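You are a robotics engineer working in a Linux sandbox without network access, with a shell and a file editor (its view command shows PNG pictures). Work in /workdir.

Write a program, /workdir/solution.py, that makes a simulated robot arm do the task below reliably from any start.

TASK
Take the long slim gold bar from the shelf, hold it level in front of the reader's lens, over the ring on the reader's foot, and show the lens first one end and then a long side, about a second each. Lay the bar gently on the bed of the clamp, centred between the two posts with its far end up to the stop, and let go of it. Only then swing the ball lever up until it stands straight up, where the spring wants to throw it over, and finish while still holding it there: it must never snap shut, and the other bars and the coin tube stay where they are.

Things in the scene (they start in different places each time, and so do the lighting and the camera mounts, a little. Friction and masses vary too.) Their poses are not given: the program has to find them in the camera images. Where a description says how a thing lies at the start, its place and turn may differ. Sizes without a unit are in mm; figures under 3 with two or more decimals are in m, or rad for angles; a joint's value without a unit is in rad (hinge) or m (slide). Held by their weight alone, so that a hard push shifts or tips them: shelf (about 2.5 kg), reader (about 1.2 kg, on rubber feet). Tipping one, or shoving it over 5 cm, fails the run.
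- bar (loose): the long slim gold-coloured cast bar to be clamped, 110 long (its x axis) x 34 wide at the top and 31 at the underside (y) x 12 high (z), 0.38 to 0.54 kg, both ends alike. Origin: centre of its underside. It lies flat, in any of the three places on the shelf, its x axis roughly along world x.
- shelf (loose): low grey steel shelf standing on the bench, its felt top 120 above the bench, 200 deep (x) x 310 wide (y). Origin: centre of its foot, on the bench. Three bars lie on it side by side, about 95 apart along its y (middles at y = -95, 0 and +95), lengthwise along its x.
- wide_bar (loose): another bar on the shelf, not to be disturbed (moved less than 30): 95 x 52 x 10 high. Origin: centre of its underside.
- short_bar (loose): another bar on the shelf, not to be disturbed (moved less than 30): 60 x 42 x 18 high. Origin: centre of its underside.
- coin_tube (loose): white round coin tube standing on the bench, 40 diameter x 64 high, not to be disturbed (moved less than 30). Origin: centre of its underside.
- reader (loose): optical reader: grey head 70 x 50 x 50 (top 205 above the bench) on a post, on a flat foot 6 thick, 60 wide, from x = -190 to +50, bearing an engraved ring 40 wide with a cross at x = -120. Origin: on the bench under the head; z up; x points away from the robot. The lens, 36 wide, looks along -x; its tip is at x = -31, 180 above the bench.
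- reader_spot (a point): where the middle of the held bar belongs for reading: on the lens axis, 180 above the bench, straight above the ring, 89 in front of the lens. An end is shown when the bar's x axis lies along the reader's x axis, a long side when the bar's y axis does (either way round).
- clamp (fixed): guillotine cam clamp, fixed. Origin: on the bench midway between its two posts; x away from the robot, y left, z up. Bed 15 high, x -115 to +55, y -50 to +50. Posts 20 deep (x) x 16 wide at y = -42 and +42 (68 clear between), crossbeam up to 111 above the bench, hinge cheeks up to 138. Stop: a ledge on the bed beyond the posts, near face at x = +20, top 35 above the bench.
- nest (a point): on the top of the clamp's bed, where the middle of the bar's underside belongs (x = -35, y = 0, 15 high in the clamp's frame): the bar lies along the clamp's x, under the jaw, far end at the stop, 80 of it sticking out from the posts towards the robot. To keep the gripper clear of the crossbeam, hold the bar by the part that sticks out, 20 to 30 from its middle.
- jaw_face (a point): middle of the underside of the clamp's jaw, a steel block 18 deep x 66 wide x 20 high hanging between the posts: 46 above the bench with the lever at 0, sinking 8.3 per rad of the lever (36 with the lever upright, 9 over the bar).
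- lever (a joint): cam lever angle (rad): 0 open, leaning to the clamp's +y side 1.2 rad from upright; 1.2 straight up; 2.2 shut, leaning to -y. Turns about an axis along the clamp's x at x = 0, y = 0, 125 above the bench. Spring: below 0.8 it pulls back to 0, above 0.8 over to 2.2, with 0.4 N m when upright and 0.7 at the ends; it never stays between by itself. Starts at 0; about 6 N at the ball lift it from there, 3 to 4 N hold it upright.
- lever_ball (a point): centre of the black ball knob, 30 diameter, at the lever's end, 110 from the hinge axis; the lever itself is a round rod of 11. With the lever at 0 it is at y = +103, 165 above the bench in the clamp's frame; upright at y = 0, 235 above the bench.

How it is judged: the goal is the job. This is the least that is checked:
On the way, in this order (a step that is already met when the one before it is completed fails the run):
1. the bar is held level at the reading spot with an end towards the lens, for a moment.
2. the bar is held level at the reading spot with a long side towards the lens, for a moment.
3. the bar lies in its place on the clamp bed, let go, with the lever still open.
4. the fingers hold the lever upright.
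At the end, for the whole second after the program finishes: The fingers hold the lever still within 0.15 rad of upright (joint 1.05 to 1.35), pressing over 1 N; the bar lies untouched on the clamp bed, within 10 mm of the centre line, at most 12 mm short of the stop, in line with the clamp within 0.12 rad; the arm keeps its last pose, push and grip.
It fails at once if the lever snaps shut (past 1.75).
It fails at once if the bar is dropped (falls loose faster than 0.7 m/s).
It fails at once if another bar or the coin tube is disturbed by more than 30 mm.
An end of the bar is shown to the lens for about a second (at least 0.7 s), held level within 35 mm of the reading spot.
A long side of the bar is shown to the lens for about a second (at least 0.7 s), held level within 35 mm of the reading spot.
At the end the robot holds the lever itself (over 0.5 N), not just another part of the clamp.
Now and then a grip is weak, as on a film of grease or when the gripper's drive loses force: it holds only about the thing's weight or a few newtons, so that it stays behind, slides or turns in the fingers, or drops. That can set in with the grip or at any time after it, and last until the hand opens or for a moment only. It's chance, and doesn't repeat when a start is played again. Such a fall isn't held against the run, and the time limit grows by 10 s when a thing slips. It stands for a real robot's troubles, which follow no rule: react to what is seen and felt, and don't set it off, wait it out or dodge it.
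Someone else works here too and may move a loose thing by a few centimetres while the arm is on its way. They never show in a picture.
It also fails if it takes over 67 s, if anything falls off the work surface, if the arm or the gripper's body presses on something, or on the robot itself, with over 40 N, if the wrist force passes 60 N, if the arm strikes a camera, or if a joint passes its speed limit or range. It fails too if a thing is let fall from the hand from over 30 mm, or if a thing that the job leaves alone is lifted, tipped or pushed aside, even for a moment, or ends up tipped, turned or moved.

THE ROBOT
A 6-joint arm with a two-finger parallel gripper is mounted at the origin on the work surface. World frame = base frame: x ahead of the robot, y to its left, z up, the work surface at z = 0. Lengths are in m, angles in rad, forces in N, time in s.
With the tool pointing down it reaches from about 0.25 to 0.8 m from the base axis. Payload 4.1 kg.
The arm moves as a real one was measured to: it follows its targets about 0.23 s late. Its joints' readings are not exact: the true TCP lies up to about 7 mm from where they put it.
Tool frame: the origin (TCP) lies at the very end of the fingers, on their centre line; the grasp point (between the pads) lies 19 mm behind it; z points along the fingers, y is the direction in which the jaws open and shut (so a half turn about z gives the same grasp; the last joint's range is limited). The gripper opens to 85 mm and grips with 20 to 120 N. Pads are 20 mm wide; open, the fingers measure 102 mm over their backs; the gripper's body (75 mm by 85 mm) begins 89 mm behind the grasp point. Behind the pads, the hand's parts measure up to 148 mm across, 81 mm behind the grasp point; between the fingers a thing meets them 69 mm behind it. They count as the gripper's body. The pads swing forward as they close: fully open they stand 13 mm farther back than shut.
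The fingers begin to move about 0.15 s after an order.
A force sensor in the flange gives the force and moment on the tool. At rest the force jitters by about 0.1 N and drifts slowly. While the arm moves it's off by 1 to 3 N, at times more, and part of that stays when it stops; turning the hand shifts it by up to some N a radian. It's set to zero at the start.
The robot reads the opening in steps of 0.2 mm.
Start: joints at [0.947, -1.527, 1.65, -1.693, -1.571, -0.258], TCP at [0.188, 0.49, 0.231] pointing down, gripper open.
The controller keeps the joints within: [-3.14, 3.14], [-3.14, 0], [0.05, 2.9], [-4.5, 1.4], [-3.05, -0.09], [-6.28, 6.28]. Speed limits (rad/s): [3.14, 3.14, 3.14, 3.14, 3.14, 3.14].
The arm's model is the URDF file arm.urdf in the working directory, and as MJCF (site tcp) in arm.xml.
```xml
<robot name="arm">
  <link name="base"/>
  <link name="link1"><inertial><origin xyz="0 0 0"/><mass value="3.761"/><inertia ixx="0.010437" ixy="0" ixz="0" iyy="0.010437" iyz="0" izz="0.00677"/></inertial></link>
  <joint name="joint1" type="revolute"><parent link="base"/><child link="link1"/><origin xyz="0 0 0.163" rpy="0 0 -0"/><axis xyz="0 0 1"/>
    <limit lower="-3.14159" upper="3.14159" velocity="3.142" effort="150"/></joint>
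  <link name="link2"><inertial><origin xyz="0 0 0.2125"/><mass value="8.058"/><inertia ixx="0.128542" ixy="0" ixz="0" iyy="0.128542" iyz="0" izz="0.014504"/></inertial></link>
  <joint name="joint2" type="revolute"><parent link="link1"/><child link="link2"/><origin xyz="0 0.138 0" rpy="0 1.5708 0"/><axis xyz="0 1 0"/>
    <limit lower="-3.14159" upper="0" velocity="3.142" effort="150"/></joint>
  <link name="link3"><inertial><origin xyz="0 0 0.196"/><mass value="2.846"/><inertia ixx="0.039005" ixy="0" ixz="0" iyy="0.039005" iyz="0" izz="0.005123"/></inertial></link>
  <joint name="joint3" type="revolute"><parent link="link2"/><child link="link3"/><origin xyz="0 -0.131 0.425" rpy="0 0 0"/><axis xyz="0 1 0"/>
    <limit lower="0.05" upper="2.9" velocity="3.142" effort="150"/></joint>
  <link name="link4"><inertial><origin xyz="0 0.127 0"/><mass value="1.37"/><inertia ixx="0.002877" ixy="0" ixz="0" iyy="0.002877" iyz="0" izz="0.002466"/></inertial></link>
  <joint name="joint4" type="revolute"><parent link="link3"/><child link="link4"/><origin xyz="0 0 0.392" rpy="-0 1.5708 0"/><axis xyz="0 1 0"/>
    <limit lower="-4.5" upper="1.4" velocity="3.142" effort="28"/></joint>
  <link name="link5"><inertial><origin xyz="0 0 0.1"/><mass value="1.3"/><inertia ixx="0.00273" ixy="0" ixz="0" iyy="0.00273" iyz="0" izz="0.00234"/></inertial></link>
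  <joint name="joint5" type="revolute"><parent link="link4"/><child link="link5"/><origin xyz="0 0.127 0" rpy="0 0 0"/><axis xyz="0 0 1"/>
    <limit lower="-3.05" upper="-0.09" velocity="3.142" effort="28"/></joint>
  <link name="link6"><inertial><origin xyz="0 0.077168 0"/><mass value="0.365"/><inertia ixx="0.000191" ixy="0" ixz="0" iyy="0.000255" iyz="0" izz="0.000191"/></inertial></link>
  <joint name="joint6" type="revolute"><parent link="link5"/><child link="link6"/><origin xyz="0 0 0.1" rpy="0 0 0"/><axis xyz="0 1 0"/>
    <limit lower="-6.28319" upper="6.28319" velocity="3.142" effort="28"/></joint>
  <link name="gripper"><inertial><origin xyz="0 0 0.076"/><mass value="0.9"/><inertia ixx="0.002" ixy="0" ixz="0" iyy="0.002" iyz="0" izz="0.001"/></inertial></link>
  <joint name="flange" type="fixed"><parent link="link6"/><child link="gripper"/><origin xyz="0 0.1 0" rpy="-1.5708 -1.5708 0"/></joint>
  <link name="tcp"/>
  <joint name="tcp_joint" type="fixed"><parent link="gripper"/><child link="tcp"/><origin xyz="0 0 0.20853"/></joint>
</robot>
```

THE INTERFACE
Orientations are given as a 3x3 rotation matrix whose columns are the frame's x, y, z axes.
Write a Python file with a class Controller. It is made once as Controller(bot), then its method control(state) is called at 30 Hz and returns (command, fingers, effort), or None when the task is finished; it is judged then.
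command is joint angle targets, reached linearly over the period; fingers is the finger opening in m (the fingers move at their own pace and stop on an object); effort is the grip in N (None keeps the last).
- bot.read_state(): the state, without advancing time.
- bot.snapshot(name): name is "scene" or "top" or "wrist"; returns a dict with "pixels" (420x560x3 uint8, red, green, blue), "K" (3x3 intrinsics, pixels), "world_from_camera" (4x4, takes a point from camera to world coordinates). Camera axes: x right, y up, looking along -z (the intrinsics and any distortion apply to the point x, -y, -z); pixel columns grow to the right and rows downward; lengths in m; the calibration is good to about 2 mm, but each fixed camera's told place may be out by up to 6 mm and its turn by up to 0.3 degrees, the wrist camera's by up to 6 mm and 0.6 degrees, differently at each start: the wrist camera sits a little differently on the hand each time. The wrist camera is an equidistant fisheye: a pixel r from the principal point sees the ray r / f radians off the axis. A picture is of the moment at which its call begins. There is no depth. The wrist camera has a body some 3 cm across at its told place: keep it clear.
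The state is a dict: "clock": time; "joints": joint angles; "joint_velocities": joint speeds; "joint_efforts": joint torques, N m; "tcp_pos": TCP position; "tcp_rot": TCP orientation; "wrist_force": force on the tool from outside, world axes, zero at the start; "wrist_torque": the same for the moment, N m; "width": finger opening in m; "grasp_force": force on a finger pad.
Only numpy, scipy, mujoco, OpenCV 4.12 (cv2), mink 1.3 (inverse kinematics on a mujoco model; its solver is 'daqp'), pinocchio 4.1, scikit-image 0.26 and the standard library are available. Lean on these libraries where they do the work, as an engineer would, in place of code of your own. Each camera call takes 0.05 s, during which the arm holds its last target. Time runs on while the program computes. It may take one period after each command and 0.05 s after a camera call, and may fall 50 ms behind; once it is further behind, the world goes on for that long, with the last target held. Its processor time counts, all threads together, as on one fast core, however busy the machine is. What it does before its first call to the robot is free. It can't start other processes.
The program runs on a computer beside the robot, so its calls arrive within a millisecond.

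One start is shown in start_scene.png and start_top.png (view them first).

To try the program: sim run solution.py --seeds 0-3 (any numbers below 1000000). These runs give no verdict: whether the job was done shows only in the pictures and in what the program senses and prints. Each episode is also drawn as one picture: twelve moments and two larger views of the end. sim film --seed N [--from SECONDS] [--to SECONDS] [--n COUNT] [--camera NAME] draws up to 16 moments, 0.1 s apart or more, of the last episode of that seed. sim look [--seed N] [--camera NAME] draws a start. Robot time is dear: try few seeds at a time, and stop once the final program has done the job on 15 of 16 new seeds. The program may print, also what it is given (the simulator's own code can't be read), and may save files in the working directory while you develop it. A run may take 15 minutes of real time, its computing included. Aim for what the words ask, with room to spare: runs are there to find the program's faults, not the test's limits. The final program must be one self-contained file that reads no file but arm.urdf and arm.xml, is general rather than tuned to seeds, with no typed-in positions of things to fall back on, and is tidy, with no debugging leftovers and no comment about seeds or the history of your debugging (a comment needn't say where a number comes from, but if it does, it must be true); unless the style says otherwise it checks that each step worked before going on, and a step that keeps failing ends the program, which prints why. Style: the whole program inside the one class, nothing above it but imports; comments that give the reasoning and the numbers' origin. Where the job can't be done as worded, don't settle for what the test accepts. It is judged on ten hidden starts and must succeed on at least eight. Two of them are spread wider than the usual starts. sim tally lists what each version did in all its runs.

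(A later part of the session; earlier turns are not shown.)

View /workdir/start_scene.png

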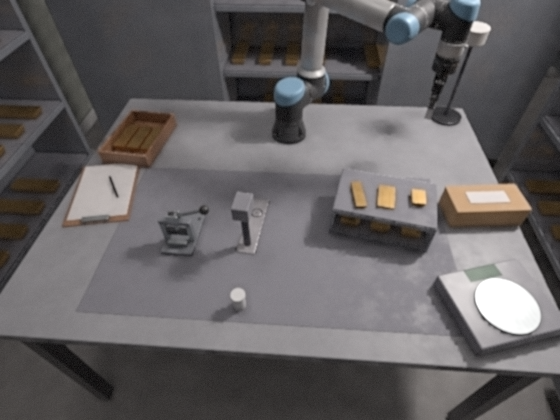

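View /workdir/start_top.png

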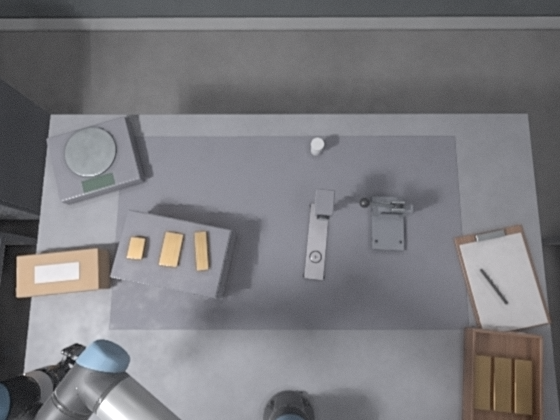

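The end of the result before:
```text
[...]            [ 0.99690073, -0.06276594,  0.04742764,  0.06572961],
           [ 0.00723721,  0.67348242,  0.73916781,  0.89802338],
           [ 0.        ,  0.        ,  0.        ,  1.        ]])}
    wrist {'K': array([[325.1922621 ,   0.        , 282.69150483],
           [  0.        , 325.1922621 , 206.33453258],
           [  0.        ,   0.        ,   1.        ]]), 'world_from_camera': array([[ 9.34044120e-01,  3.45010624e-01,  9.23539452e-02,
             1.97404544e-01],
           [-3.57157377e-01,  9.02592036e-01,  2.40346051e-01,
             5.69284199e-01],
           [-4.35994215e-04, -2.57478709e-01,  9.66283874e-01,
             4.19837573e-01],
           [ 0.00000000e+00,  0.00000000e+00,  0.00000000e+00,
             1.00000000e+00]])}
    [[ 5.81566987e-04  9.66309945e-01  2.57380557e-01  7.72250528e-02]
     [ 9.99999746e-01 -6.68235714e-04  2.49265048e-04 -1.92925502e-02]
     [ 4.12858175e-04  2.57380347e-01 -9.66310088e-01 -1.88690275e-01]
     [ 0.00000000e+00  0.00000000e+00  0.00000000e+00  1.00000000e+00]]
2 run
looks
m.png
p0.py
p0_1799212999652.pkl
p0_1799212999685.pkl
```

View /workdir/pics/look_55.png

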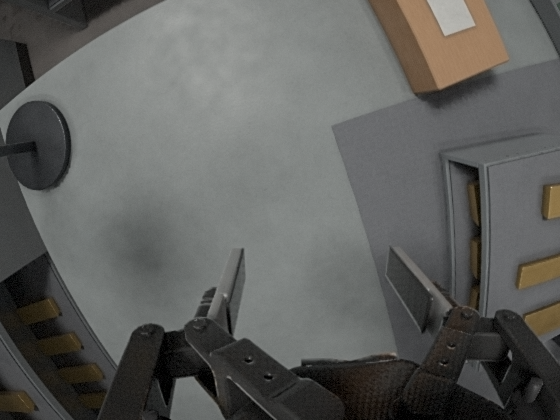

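```bash
cd /workdir; for s in $(seq 0 23); do for c in wrist; do f=$(sim look --seed $s --camera $c | awk '{print $2}'); mv $f dev/looks/${c}_$s.png; done; done; rm pics/look_*; python -c "
import cv2,numpy as np
ims=[cv2.resize(cv2.imread(f'dev/looks/wrist_{i}.png')[215:375,170:490],None,fx=3,fy=3,interpolation=cv2.INTER_CUBIC) for i in range(6)]
m=np.vstack([np.hstack(ims[i:i+2]) for i in range(0,6,2)])
cv2.imwrite('dev/m.png',(255*(m/255.)**0.7).astype('uint8'))"
```

View /workdir/dev/m.png

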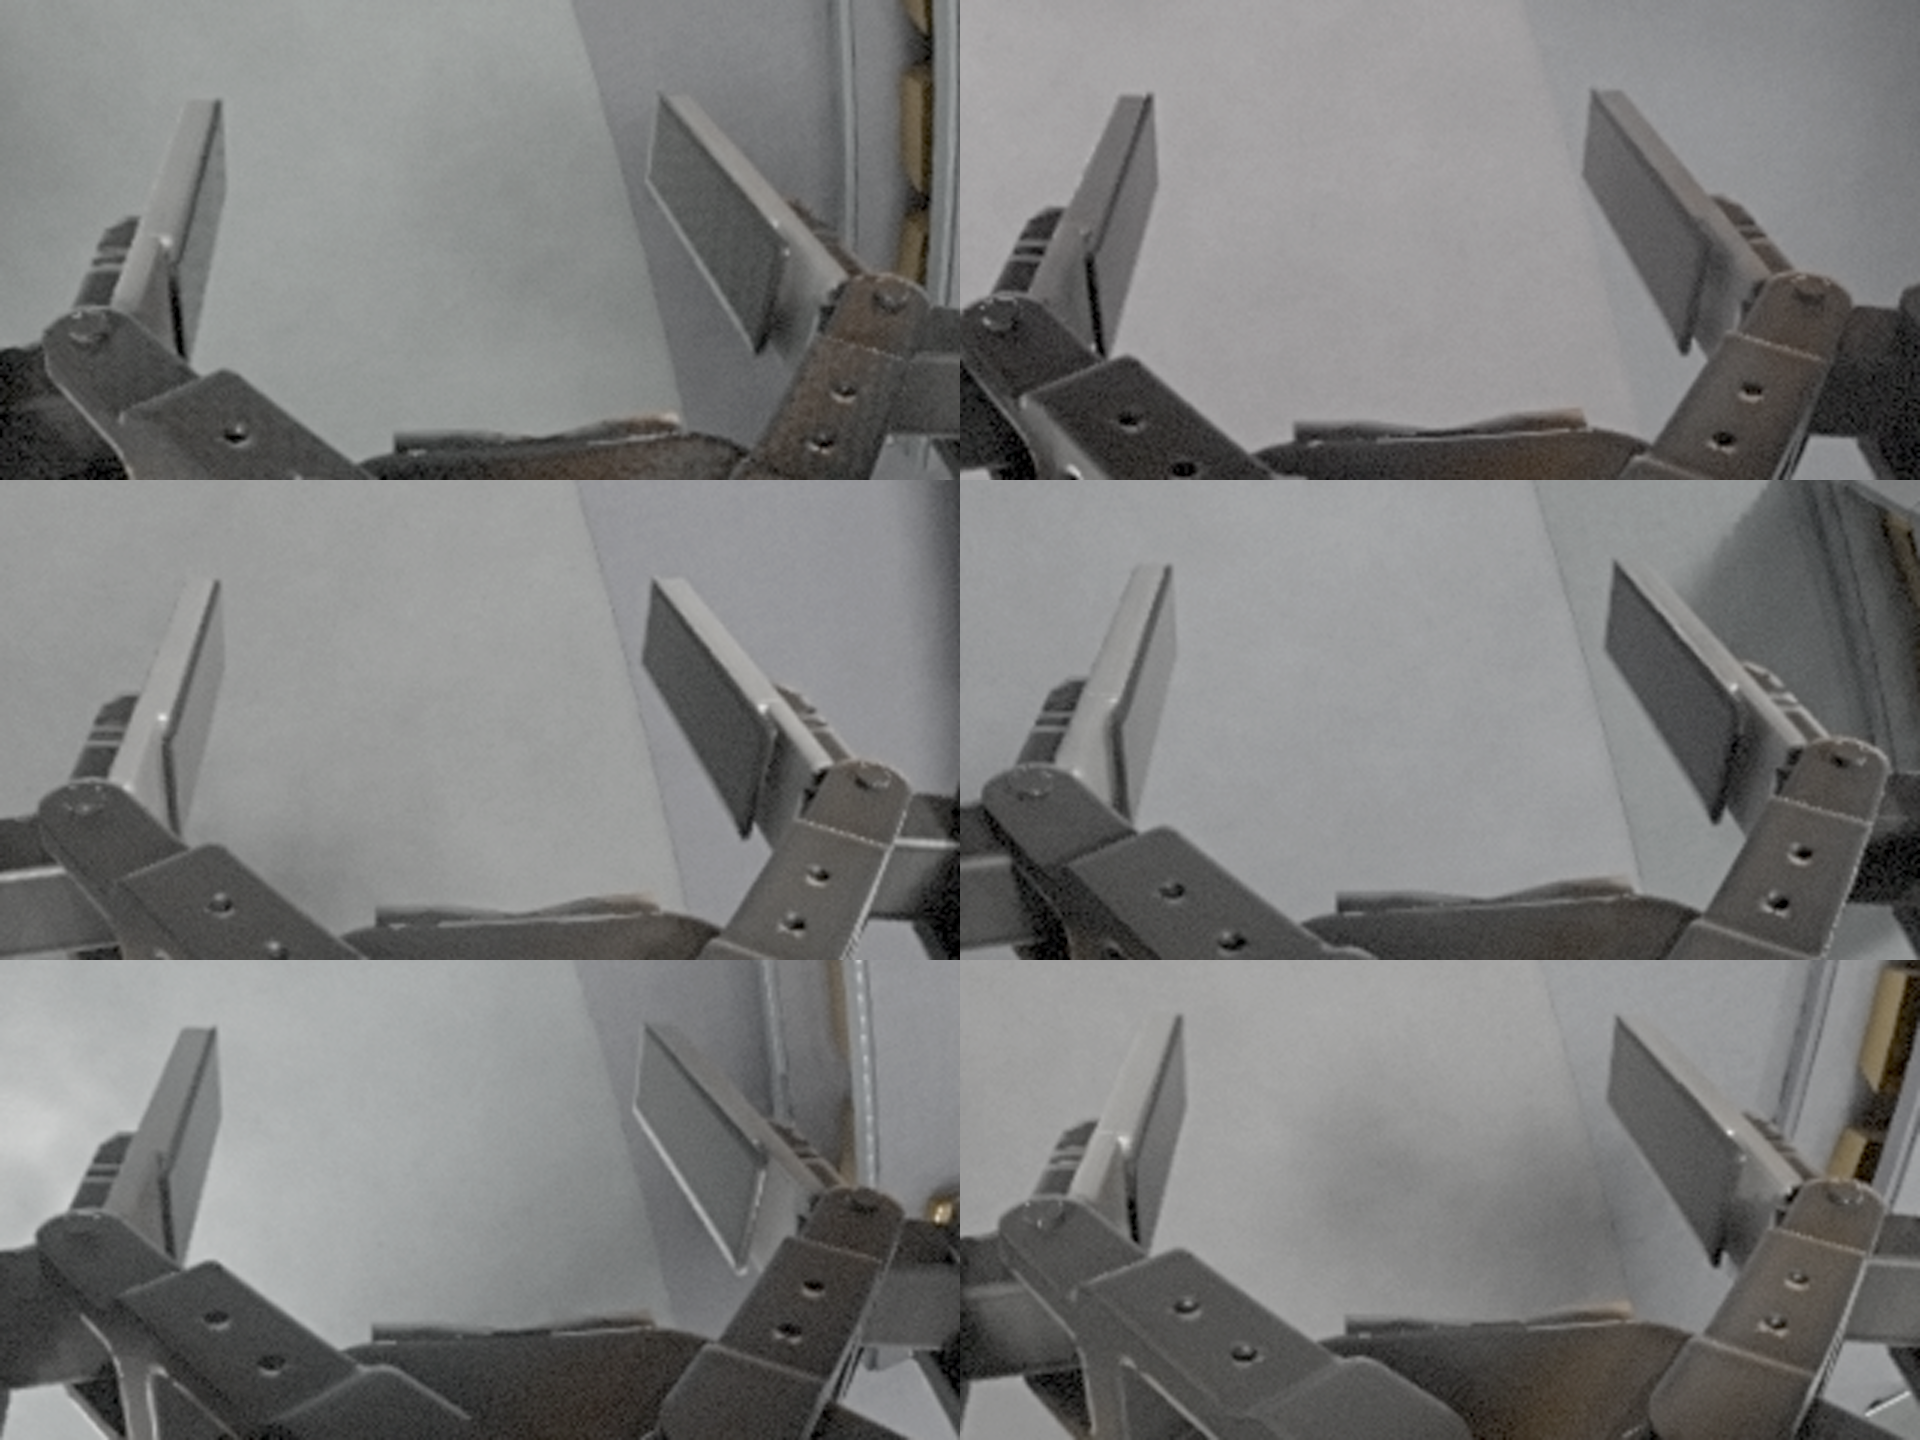

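```bash
cd /workdir; cat > dev/p1.py <<'E'
import numpy as np, pickle, time, mujoco, mink
from scipy.spatial.transform import Rotation as Rot
class Controller:
    def __init__(s,bot):
        s.m=mujoco.MjModel.from_xml_path('arm.xml'); s.c=mink.Configuration(s.m)
        s.task=mink.FrameTask('tcp','site',1.,1.,lm_damping=1e-6)
        s.bot=bot; s.st=bot.read_state(); s.q=s.st['joints'].copy(); s.p=s.st['tcp_pos'].copy()
        R=s.st['tcp_rot']; s.yaw=np.arctan2(R[1,0],R[0,0]); s.w=.085
        s.shots=[]; s.log=[]; s.g=s.run()
    def ik(s,p,yaw):
        R=Rot.from_euler('xz',[np.pi,yaw]).as_matrix()
        s.c.update(s.q); s.task.set_target(mink.SE3.from_rotation_and_translation(mink.SO3.from_matrix(R),p))
        for i in range(2): s.c.integrate_inplace(mink.solve_ik(s.c,[s.task],1.,'daqp',1e-9),1.)
        s.q=s.c.q.copy(); s.p=p; s.yaw=yaw
    def move(s,p,yaw,T):
        p0,y0=s.p,s.yaw; n=int(T*30); p=np.array(p)
        for i in range(1,n+1):
            u=i/n; u=u**3*(10-15*u+6*u*u); s.ik(p0+(p-p0)*u,y0+(yaw-y0)*u); yield
    def wait(s,T):
        for i in range(int(T*30)): yield
    def shot(s,n='wrist'):
        st=s.bot.read_state(); d=s.bot.snapshot(n); d['st']=st; d['name']=n; s.shots.append(d); return d
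    def run(s):
        t=s.shot('top'); s.shot('scene'); s.shot()
        def bp(u,v,z):
            K=t['K'];T=t['world_from_camera']; r=T[:3,:3]@[(u-K[0,2])/K[0,0],-(v-K[1,2])/K[1,1],-1]
            return T[:3,3]+r*(z-T[2,3])/r[2]
        bar=bp(176,254,.132); ring=bp(260,261,.006); ball=bp(344,229,.165); bed=bp(371,250,.015)
        print(bar,ring,ball,bed)
        for p,y,T,w in [(bar+[-.025,0,.1],-.2,1.5,.085),(bar+[-.025,0,.03],-.2,.8,.05),(bar+[-.025,0,.1],-.2,.6,.034),
                      (ring+[-.03,0,.25],-.2,1.3,.034),(ring+[-.03,0,.17],-.2,.7,.034),(ring+[-.03,0,.25],-.2,.7,.034),
                      (bed+[-.06,0,.25],0,1.3,.034),(bed+[-.05,0,.13],0,.9,.034),(bed+[-.05,0,.04],0,.9,.034)]:
            s.w=w
            yield from s.move(p,y,T); yield from s.wait(.5); s.shot()
        yield from s.move(bed+[-.05,0,.014],0,.6); yield from s.wait(.5)
        f0=s.st['wrist_force'][2]
        while s.st['wrist_force'][2]-f0<3 and s.p[2]>0:
            s.ik(s.p-[0,0,.006/30],0); yield
        yield from s.wait(.6); s.shot()
        yield from s.move(bed+[-.05,0,.27],0,1.2)
        s.w=.06
        yield from s.move(ball+[0,0,.07],-np.pi/2,1.3); yield from s.wait(.5); s.shot()
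        pickle.dump((s.shots,s.log),open('dev/p1.pkl','wb'))
    def control(s,st):
        s.st=st
        try: next(s.g)
        except StopIteration: return None
        s.log.append((st,s.p.copy(),s.w))
        return s.q,s.w,40
E
sim run dev/p1.py --seeds 0; cat > dev/v.py <<'E'
import pickle,cv2,numpy as np
sh,log=pickle.load(open('dev/p1.pkl','rb'))
ims=[s['pixels'][...,::-1] for s in sh[2:]]
cv2.imwrite('dev/m.png',np.vstack([np.hstack(ims[i:i+3]) for i in range(0,12,3)]))
import matplotlib; matplotlib.use('Agg'); import matplotlib.pyplot as plt
E
python dev/v.py
```

View /workdir/dev/m.png

```text
seed 0: ran (22.73 s)
  peaks (forces smoothed over 0.04 s; joint_speed as a share of its limit): {'wrist_N': 34.31, 'joint_speed': 0.78}
  printed:
    [0.46855391 0.29742674 0.132     ] [0.45511891 0.06990881 0.006     ] [ 0.53124152 -0.17036642  0.165     ] [ 0.48605508 -0.27463863  0.015     ]
seed 0 drawn, picture: /workdir/pics/film_3_0.png
1 run
Traceback (most recent call last):
  File "/workdir/dev/v.py", line 5, in <module>
    import matplotlib; matplotlib.use('Agg'); import matplotlib.pyplot as plt
    ^^^^^^^^^^^^^^^^^
ModuleNotFoundError: No module named 'matplotlib'
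```

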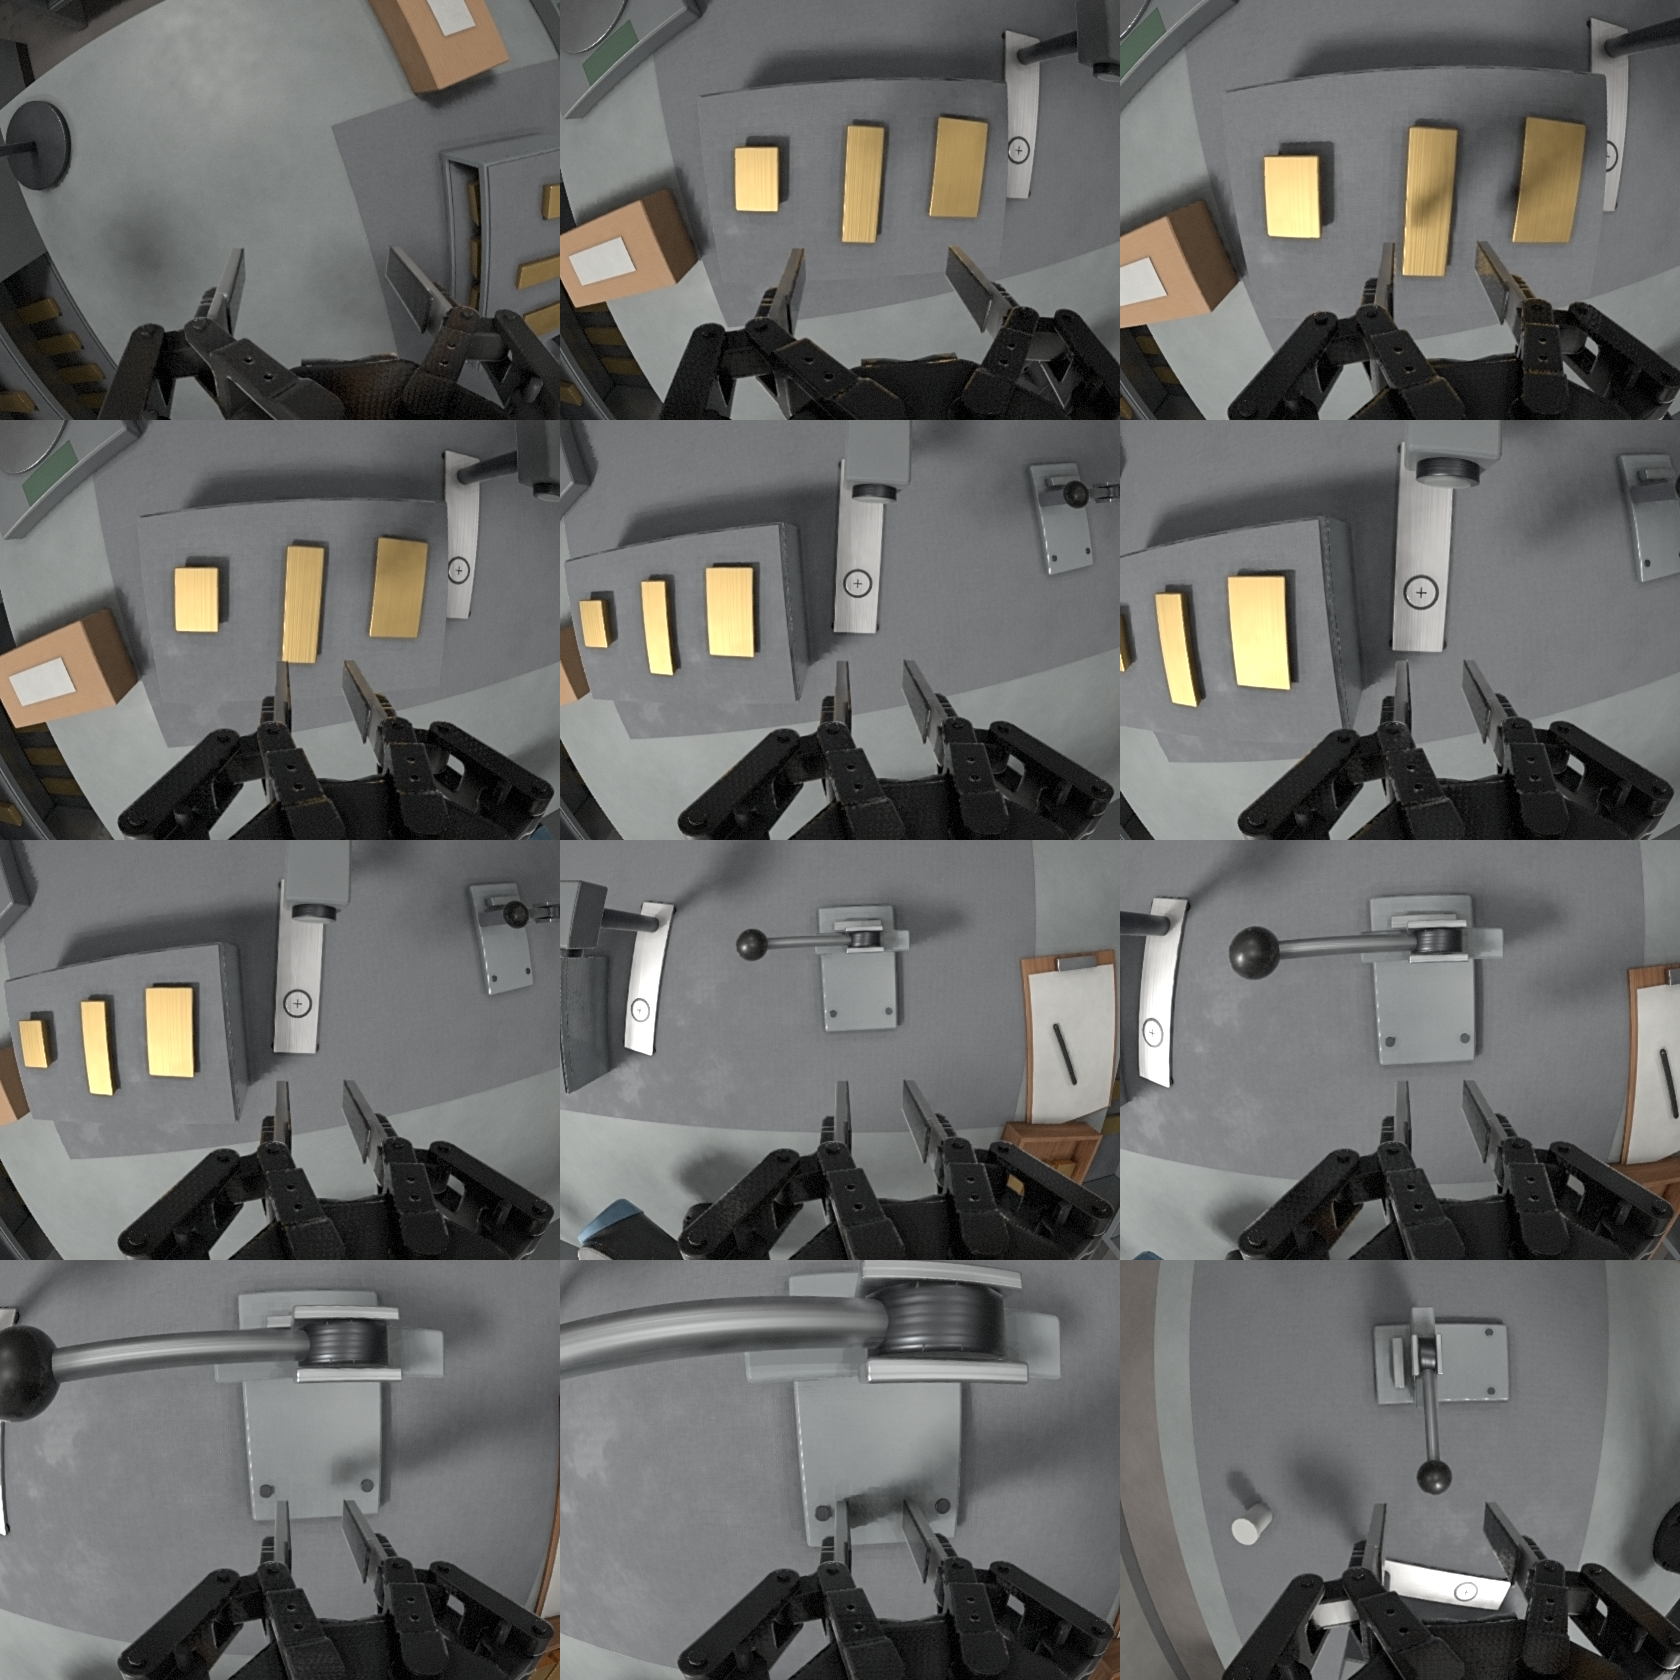

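```bash
cd /workdir; cat > dev/v.py <<'E'
import pickle,cv2,numpy as np
np.set_printoptions(precision=2,suppress=True,linewidth=200)
sh,log=pickle.load(open('dev/p1.pkl','rb'))
for i,(st,p,w) in enumerate(log):
    t=st['clock']
    if (t<3.5 and i%3==0) or (14.5<t<18.5 and i%2==0) or i%15==0: print('%.2f'%t,p*1e3,(st['tcp_pos']-p)*1e3,st['wrist_force'],st['wrist_torque'],'%.1f %.1f'%(w*1e3,st['width']*1e3))
ims=[cv2.resize(sh[i]['pixels'][0:260,120:440,::-1],None,fx=3,fy=3,interpolation=cv2.INTER_CUBIC) for i in (10,13,6,7)]
cv2.imwrite('dev/m.png',np.vstack([np.hstack(ims[i:i+2]) for i in range(0,4,2)]))
E
python dev/v.py
```

View /workdir/dev/m.png

```text
0.00 [187.81 490.23 231.16] [-0.03  0.02 -0.  ] [0. 0. 0.] [-0. -0.  0.] 85.0 85.3
0.25 [189.35 489.07 231.16] [-1.56  1.18  0.  ] [-0.13 -0.21  0.04] [ 0.01 -0.   -0.  ] 85.0 85.3
0.35 [195.3  484.58 231.18] [-7.25  5.48 -0.01] [-0.15  0.64  0.31] [0.02 0.03 0.  ] 85.0 84.9
0.45 [207.33 475.51 231.22] [-17.62  13.28  -0.05] [-0.24  0.27  0.36] [0.03 0.06 0.01] 85.0 84.9
0.55 [225.81 461.58 231.28] [-31.19  23.56  -0.1 ] [-0.85  0.79 -1.18] [0.06 0.09 0.  ] 85.0 84.9
0.65 [250.15 443.23 231.36] [-45.75  34.69  -0.17] [-0.78  1.94  0.27] [ 0.07  0.09 -0.  ] 85.0 84.9
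0.75 [278.97 421.51 231.46] [-59.05  45.16  -0.16] [-1.86 -0.68  0.98] [ 0.06  0.07 -0.  ] 85.0 84.9
0.85 [310.34 397.85 231.56] [-69.32  53.51  -0.16] [ 1.45 -1.62  0.2 ] [ 0.04  0.02 -0.01] 85.0 84.9
0.95 [342.09 373.92 231.66] [-75.26  58.71  -0.16] [ 1.14 -2.04 -1.17] [ 0.01 -0.02 -0.02] 85.0 84.9
1.05 [371.99 351.38 231.76] [-76.24  60.06  -0.18] [ 3.12 -1.22  0.3 ] [-0.04 -0.1  -0.02] 85.0 84.9
1.15 [398.   331.77 231.85] [-72.12  57.34  -0.18] [ 5.17 -2.45 -0.15] [-0.1  -0.15 -0.04] 85.0 84.9
1.25 [418.55 316.27 231.92] [-63.36  50.77  -0.2 ] [ 4.48 -3.62  0.08] [-0.16 -0.2  -0.05] 85.0 84.9
1.35 [432.74 305.58 231.96] [-51.    41.13  -0.12] [ 4.91 -3.55 -2.3 ] [-0.21 -0.25 -0.06] 85.0 84.9
1.45 [440.6  299.65 231.99] [-36.67  29.73  -0.09] [ 5.88 -7.27 -0.24] [-0.25 -0.27 -0.06] 85.0 84.9
1.55 [443.34 297.58 232.  ] [-22.6   18.44  -0.08] [ 5.97 -5.67  0.04] [-0.28 -0.29 -0.08] 85.0 84.9
1.65 [443.55 297.43 232.  ] [-11.66   9.58  -0.06] [ 6.68 -5.88  0.56] [-0.29 -0.28 -0.08] 85.0 84.9
1.75 [443.55 297.43 232.  ] [-5.4   4.46 -0.04] [ 6.35 -6.22 -0.81] [-0.27 -0.24 -0.08] 85.0 84.9
1.85 [443.55 297.43 232.  ] [-2.39  1.98 -0.04] [ 6.25 -6.69 -0.48] [-0.26 -0.22 -0.08] 85.0 84.9
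1.95 [443.55 297.43 232.  ] [-1.03  0.85 -0.03] [ 6.36 -6.57 -0.36] [-0.24 -0.21 -0.08] 85.0 84.9
2.05 [443.55 297.43 232.  ] [-0.44  0.37 -0.01] [ 5.9  -6.68 -0.65] [-0.23 -0.2  -0.07] 85.0 84.9
2.15 [443.55 297.43 231.95] [-0.18  0.16  0.05] [ 5.49 -6.33 -0.94] [-0.23 -0.19 -0.08] 50.0 84.9
2.30 [443.55 297.43 229.52] [-0.05  0.05  2.48] [ 5.28 -6.29 -0.61] [-0.23 -0.18 -0.08] 50.0 84.9
2.40 [443.55 297.43 221.34] [ 0.02  0.03 10.29] [ 5.45 -6.28 -0.7 ] [-0.23 -0.18 -0.08] 50.0 79.0
2.50 [443.55 297.43 207.74] [ 0.05  0.04 21.43] [ 5.32 -6.94 -0.09] [-0.24 -0.19 -0.09] 50.0 64.2
2.60 [443.55 297.43 191.56] [ 0.2   0.08 31.37] [ 5.43 -7.38  0.43] [-0.24 -0.19 -0.08] 50.0 50.5
2.70 [443.55 297.43 176.69] [ 0.3   0.12 35.66] [ 5.45 -6.28 -0.46] [-0.24 -0.18 -0.07] 50.0 50.1
2.80 [443.55 297.43 166.52] [ 0.36  0.14 32.46] [ 6.46 -7.03 -0.88] [-0.24 -0.19 -0.09] 50.0 50.1
2.90 [443.55 297.43 162.36] [ 0.32  0.12 23.16] [ 6.31 -7.51  0.09] [-0.23 -0.2  -0.08] 50.0 50.1
3.00 [443.55 297.43 162.  ] [ 0.18  0.06 12.72] [ 5.2  -8.19 -0.32] [-0.24 -0.18 -0.08] 50.0 50.1
3.10 [443.55 297.43 162.  ] [0.05 0.01 6.02] [ 6.28 -6.23 -0.22] [-0.24 -0.2  -0.08] 50.0 50.1
3.20 [443.55 297.43 162.  ] [0.05 0.01 2.74] [ 5.43 -7.44 -0.18] [-0.24 -0.19 -0.08] 50.0 50.1
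3.30 [443.55 297.43 162.  ] [-0.   -0.01  1.17] [ 5.69 -7.08 -0.07] [-0.23 -0.18 -0.08] 50.0 50.1
3.40 [443.55 297.43 162.  ] [ 0.   -0.    0.51] [ 5.44 -7.13  0.25] [-0.24 -0.19 -0.08] 50.0 50.1
3.75 [443.55 297.43 182.89] [ -0.07  -0.03 -20.03] [ 5.48 -6.81 -1.1 ] [-0.24 -0.18 -0.07] 34.0 44.0
4.25 [443.55 297.43 232.  ] [  0.51   0.18 -10.19] [ 6.02 -7.64  0.91] [-0.24 -0.2  -0.08] 34.0 34.1
4.80 [443.38 295.33 232.22] [ 0.17  2.09 -0.32] [ 5.61 -6.89 -0.53] [-0.24 -0.18 -0.08] 34.0 34.1
5.30 [434.78 189.13 243.42] [ 6.07 68.23 -7.09] [ 6.66 -6.4  -1.04] [-0.12 -0.2  -0.08] 34.0 34.1
5.80 [425.44  73.83 255.59] [ 5.21 44.7  -4.45] [ 6.18 -7.68  0.19] [-0.33 -0.17 -0.08] 34.0 34.1
6.30 [425.12  69.91 256.  ] [ 0.21  1.32 -0.11] [ 5.42 -7.11 -0.29] [-0.25 -0.19 -0.08] 34.0 34.1
6.85 [425.12  69.91 219.57] [ 0.17 -0.01 31.93] [ 6.36 -6.95  1.3 ] [-0.23 -0.18 -0.08] 34.0 34.1
7.35 [425.12  69.91 176.  ] [ 0.18 -0.03  8.93] [ 6.23 -6.95  0.16] [-0.25 -0.18 -0.08] 34.0 34.1
7.90 [425.12  69.91 180.07] [ 0.    0.   -3.96] [ 5.93 -6.45 -0.23] [-0.23 -0.2  -0.08] 34.0 34.1
8.40 [425.12  69.91 255.4 ] [  0.63  -0.1  -33.05] [ 5.46 -7.28  0.92] [-0.23 -0.18 -0.08] 34.0 34.1
8.90 [425.12  69.91 256.  ] [ 0.07 -0.01 -0.76] [ 5.46 -6.96 -0.53] [-0.23 -0.19 -0.08] 34.0 34.1
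9.45 [425.32  -2.4  257.89] [-0.01 58.83 -1.51] [ 5.65 -5.45  0.52] [-0.07 -0.18 -0.08] 34.0 34.1
9.95 [ 425.92 -226.35  263.74] [  3.75 110.7   -2.56] [ 4.87 -5.22 -1.07] [-0.23 -0.19 -0.07] 34.0 34.1
10.45 [ 426.06 -274.64  265.  ] [ 0.66 10.74 -0.28] [ 5.23 -5.31 -0.75] [-0.28 -0.17 -0.07] 34.0 34.1
11.00 [ 426.31 -274.64  261.91] [-0.25  0.1   3.08] [ 5.79 -5.18 -0.2 ] [-0.17 -0.18 -0.07] 34.0 34.1
11.50 [ 434.47 -274.64  163.99] [-4.02 -0.63 55.22] [ 5.36 -5.86 -1.99] [-0.19 -0.18 -0.07] 34.0 34.1
12.00 [ 436.06 -274.64  145.  ] [-0.24 -0.08  3.68] [ 5.78 -6.   -0.6 ] [-0.2  -0.19 -0.06] 34.0 34.1
12.55 [ 436.06 -274.64  134.78] [ 0.03 -0.03  9.91] [ 5.43 -5.2   0.62] [-0.18 -0.18 -0.06] 34.0 34.1
13.05 [ 436.06 -274.64   59.25] [ 0.38 -0.41 35.11] [ 5.72 -6.15  0.22] [-0.19 -0.19 -0.07] 34.0 34.1
13.55 [ 436.06 -274.64   55.  ] [-0.   -0.01  1.19] [ 5.1  -5.03 -0.01] [-0.17 -0.17 -0.06] 34.0 34.1
14.10 [ 436.06 -274.64   39.31] [ 0.07 -0.07 13.59] [ 5.05 -5.15  1.27] [-0.18 -0.18 -0.06] 34.0 34.1
14.53 [ 436.06 -274.64   29.  ] [-0.03  0.02  2.91] [ 5.84 -5.44  0.32] [-0.19 -0.17 -0.06] 34.0 34.1
14.60 [ 436.06 -274.64   29.  ] [-0.03  0.02  1.69] [ 5.44 -5.34 -0.02] [-0.2  -0.18 -0.07] 34.0 34.1
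14.67 [ 436.06 -274.64   29.  ] [-0.02  0.01  0.98] [ 5.49 -5.79 -0.01] [-0.2  -0.19 -0.07] 34.0 34.1
14.73 [ 436.06 -274.64   29.  ] [-0.01  0.01  0.56] [ 5.53 -5.62 -0.13] [-0.19 -0.18 -0.06] 34.0 34.1
14.80 [ 436.06 -274.64   29.  ] [-0.02  0.01  0.31] [ 5.38 -5.72 -0.24] [-0.19 -0.18 -0.07] 34.0 34.1
14.87 [ 436.06 -274.64   29.  ] [-0.01  0.01  0.18] [ 5.31 -5.45 -0.35] [-0.19 -0.18 -0.07] 34.0 34.1
14.93 [ 436.06 -274.64   28.6 ] [0.   0.   0.51] [ 5.56 -5.66 -0.23] [-0.19 -0.18 -0.06] 34.0 34.1
15.00 [ 436.06 -274.64   28.2 ] [-0.   -0.    0.84] [ 5.4  -5.7  -0.23] [-0.19 -0.18 -0.06] 34.0 34.1
15.07 [ 436.06 -274.64   27.8 ] [ 0.   -0.01  1.12] [ 5.38 -5.47 -0.09] [-0.19 -0.18 -0.06] 34.0 34.1
15.10 [ 436.06 -274.64   27.6 ] [ 0.01 -0.    1.22] [ 5.67 -5.32  0.13] [-0.18 -0.17 -0.07] 34.0 34.1
15.13 [ 436.06 -274.64   27.4 ] [ 0.02 -0.01  1.31] [ 5.25 -5.49  0.06] [-0.19 -0.18 -0.06] 34.0 34.1
15.20 [ 436.06 -274.64   27.  ] [0.01 0.   1.4 ] [ 5.19 -5.95  0.08] [-0.19 -0.18 -0.07] 34.0 34.1
15.27 [ 436.06 -274.64   26.6 ] [ 0.01 -0.01  1.47] [ 5.49 -5.78  0.14] [-0.19 -0.17 -0.06] 34.0 34.1
15.33 [ 436.06 -274.64   26.2 ] [-0.  -0.   1.5] [ 5.42 -5.57 -0.1 ] [-0.19 -0.18 -0.08] 34.0 34.1
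15.40 [ 436.06 -274.64   25.8 ] [-0.   -0.    1.52] [ 5.36 -5.81  0.05] [-0.2  -0.18 -0.06] 34.0 34.1
15.47 [ 436.06 -274.64   25.4 ] [-0.    0.01  1.53] [ 5.4  -5.83 -0.14] [-0.19 -0.18 -0.06] 34.0 34.1
15.53 [ 436.06 -274.64   25.  ] [-0.    0.01  1.53] [ 5.19 -5.89 -0.14] [-0.2  -0.17 -0.07] 34.0 34.1
15.60 [ 436.06 -274.64   24.6 ] [-0.    0.    1.55] [ 5.51 -6.37  0.17] [-0.2  -0.18 -0.06] 34.0 34.1
15.67 [ 436.06 -274.64   24.2 ] [-0.    0.01  1.54] [ 5.85 -5.74 -0.32] [-0.19 -0.19 -0.07] 34.0 34.1
15.73 [ 436.06 -274.64   23.8 ] [0.01 0.   1.55] [ 6.03 -5.46  0.09] [-0.19 -0.2  -0.07] 34.0 34.1
15.80 [ 436.06 -274.64   23.4 ] [0.   0.01 1.55] [ 5.64 -5.37 -0.21] [-0.19 -0.19 -0.07] 34.0 34.1
15.87 [ 436.06 -274.64   23.  ] [-0.   -0.    1.55] [ 5.54 -5.22 -0.1 ] [-0.19 -0.18 -0.07] 34.0 34.1
15.93 [ 436.06 -274.64   22.6 ] [ 0.01 -0.    1.56] [ 5.77 -5.18 -0.01] [-0.18 -0.18 -0.07] 34.0 34.1
16.00 [ 436.06 -274.64   22.2 ] [-0.    0.    1.55] [ 5.61 -5.27  0.15] [-0.18 -0.18 -0.06] 34.0 34.1
16.07 [ 436.06 -274.64   21.8 ] [ 0.   -0.    1.56] [ 5.74 -5.6  -0.18] [-0.18 -0.18 -0.07] 34.0 34.1
16.10 [ 436.06 -274.64   21.6 ] [0.01 0.   1.56] [ 5.94 -5.2   0.21] [-0.18 -0.18 -0.07] 34.0 34.1
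16.13 [ 436.06 -274.64   21.4 ] [ 0.   -0.    1.55] [ 5.35 -5.35 -0.05] [-0.18 -0.17 -0.07] 34.0 34.1
16.20 [ 436.06 -274.64   21.  ] [ 0.01 -0.    1.56] [ 5.52 -5.58 -0.26] [-0.19 -0.18 -0.07] 34.0 34.1
16.27 [ 436.06 -274.64   20.6 ] [-0.   -0.    1.55] [ 5.49 -5.81  0.27] [-0.18 -0.18 -0.06] 34.0 34.1
16.33 [ 436.06 -274.64   20.2 ] [0.   0.   1.55] [ 5.24 -5.46  0.31] [-0.18 -0.18 -0.06] 34.0 34.1
16.40 [ 436.06 -274.64   19.8 ] [ 0.   -0.01  1.55] [ 4.84 -5.7   0.11] [-0.18 -0.17 -0.06] 34.0 34.1
16.47 [ 436.06 -274.64   19.4 ] [0.01 0.01 1.56] [ 5.08 -5.5   0.15] [-0.19 -0.18 -0.06] 34.0 34.1
16.53 [ 436.06 -274.64   19.  ] [0.   0.   1.55] [ 5.18 -5.34  0.29] [-0.18 -0.18 -0.07] 34.0 34.1
16.60 [ 436.06 -274.64   18.6 ] [0.   0.   1.56] [ 5.49 -5.52  0.25] [-0.18 -0.18 -0.07] 34.0 34.1
16.67 [ 436.06 -274.64   18.2 ] [-0.01 -0.01  1.56] [ 5.43 -5.17  0.12] [-0.18 -0.18 -0.07] 34.0 34.1
16.73 [ 436.06 -274.64   17.8 ] [ 0.01 -0.    1.56] [ 5.43 -4.93  0.14] [-0.18 -0.17 -0.07] 34.0 34.1
16.80 [ 436.06 -274.64   17.4 ] [ 0.01 -0.01  1.56] [ 5.64 -5.26  0.06] [-0.18 -0.18 -0.06] 34.0 34.1
16.87 [ 436.06 -274.64   17.  ] [ 0.   -0.    1.55] [ 5.66 -5.31 -0.19] [-0.18 -0.18 -0.06] 34.0 34.1
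16.93 [ 436.06 -274.64   16.6 ] [ 0.01 -0.01  1.56] [ 5.91 -5.73 -0.02] [-0.19 -0.18 -0.06] 34.0 34.1
17.00 [ 436.06 -274.64   16.2 ] [-0.    0.01  1.55] [ 5.56 -5.77  0.06] [-0.19 -0.19 -0.07] 34.0 34.1
17.07 [ 436.06 -274.64   15.8 ] [ 0.01 -0.02  1.57] [ 5.61 -5.86  0.  ] [-0.18 -0.18 -0.06] 34.0 34.1
17.10 [ 436.06 -274.64   15.6 ] [-0.   -0.    1.55] [ 5.87 -5.27  0.35] [-0.18 -0.19 -0.07] 34.0 34.1
17.13 [ 436.06 -274.64   15.4 ] [-0.   -0.    1.55] [ 5.55 -5.44  0.52] [-0.19 -0.19 -0.07] 34.0 34.1
17.20 [ 436.06 -274.64   15.  ] [0.   0.   1.55] [ 5.68 -5.83  0.11] [-0.18 -0.18 -0.07] 34.0 34.1
17.27 [ 436.06 -274.64   14.6 ] [ 0.01 -0.    1.56] [ 5.52 -5.57 -0.05] [-0.19 -0.18 -0.07] 34.0 34.1
17.33 [ 436.06 -274.64   14.2 ] [ 0.   -0.    1.55] [ 5.5  -5.62 -0.2 ] [-0.19 -0.18 -0.07] 34.0 34.1
17.40 [ 436.06 -274.64   13.8 ] [0.   0.   1.56] [ 5.15 -5.88  0.08] [-0.19 -0.19 -0.07] 34.0 34.1
17.47 [ 436.06 -274.64   13.4 ] [0.   0.   1.56] [ 5.56 -6.28 -0.1 ] [-0.2  -0.18 -0.07] 34.0 34.1
17.53 [ 436.06 -274.64   13.  ] [-0.    0.    1.56] [ 5.49 -5.93 -0.84] [-0.21 -0.17 -0.07] 34.0 34.1
17.60 [ 436.06 -274.64   12.6 ] [0.   0.   1.55] [ 5.24 -6.08 -0.78] [-0.2  -0.17 -0.07] 34.0 34.1
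17.67 [ 436.06 -274.64   12.2 ] [ 0.01 -0.01  1.57] [ 4.95 -6.03 -0.25] [-0.21 -0.17 -0.06] 34.0 34.1
17.73 [ 436.06 -274.64   12.  ] [ 0.   -0.01  1.35] [ 3.91 -4.8   5.04] [-0.    0.25 -0.07] 34.0 34.1
17.80 [ 436.06 -274.64   12.  ] [ 0.03 -0.09  1.27] [-0.44 -0.69 15.46] [ 1.27  1.59 -0.06] 34.0 34.1
17.87 [ 436.06 -274.64   12.  ] [ 0.05 -0.13  1.23] [-3.    0.78 21.74] [ 1.97  2.38 -0.06] 34.0 34.1
17.93 [ 436.06 -274.64   12.  ] [ 0.06 -0.15  1.2 ] [-4.5   2.29 25.65] [ 2.39  2.85 -0.06] 34.0 34.1
18.00 [ 436.06 -274.64   12.  ] [ 0.08 -0.15  1.19] [-5.35  3.08 27.84] [ 2.64  3.14 -0.07] 34.0 34.1
18.07 [ 436.06 -274.64   12.  ] [ 0.08 -0.17  1.18] [-6.09  3.55 29.16] [ 2.79  3.31 -0.07] 34.0 34.1
18.10 [ 436.06 -274.64   12.  ] [ 0.07 -0.17  1.17] [-6.04  3.27 29.24] [ 2.84  3.37 -0.07] 34.0 34.1
18.13 [ 436.06 -274.64   12.  ] [ 0.08 -0.17  1.18] [-6.36  3.58 29.92] [ 2.88  3.41 -0.06] 34.0 34.1
18.20 [ 436.06 -274.64   12.  ] [ 0.08 -0.18  1.18] [-6.51  3.77 29.94] [ 2.93  3.46 -0.07] 34.0 34.1
18.27 [ 436.06 -274.64   12.  ] [ 0.08 -0.18  1.17] [-6.65  3.95 30.12] [ 2.96  3.49 -0.07] 34.0 34.1
18.33 [ 436.06 -274.64   12.06] [ 0.09 -0.18  1.11] [-6.52  3.59 30.34] [ 2.97  3.51 -0.07] 34.0 34.1
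18.45 [ 436.06 -274.64   13.39] [ 0.09 -0.18 -0.22] [-6.9   3.71 30.48] [ 2.99  3.52 -0.07] 34.0 34.1
18.65 [ 436.06 -274.64   40.26] [ -0.04   0.06 -25.87] [ 5.1  -5.13 -1.69] [-0.19 -0.17 -0.06] 34.0 34.1
19.15 [ 436.06 -274.64  227.7 ] [   1.85   -1.99 -100.41] [ 4.55 -7.14  0.05] [-0.2  -0.19 -0.06] 34.0 34.1
19.65 [ 436.44 -274.22  284.8 ] [  0.44  -1.3  -12.83] [ 5.39 -4.76  0.95] [-0.18 -0.18 -0.06] 60.0 34.1
20.15 [ 476.81 -229.99  263.59] [-26.88 -29.82  14.06] [ 5.55 -9.22  1.  ] [-0.3  -0.14 -0.07] 60.0 60.0
20.65 [ 528.53 -173.34  236.43] [-21.   -23.89  11.27] [  3.11 -13.39  -0.7 ] [-0.4  -0.11 -0.13] 60.0 60.0
21.15 [ 531.24 -170.37  235.  ] [-0.74 -0.83  0.38] [  0.18 -13.54   0.03] [-0.46  0.   -0.13] 60.0 60.0
```

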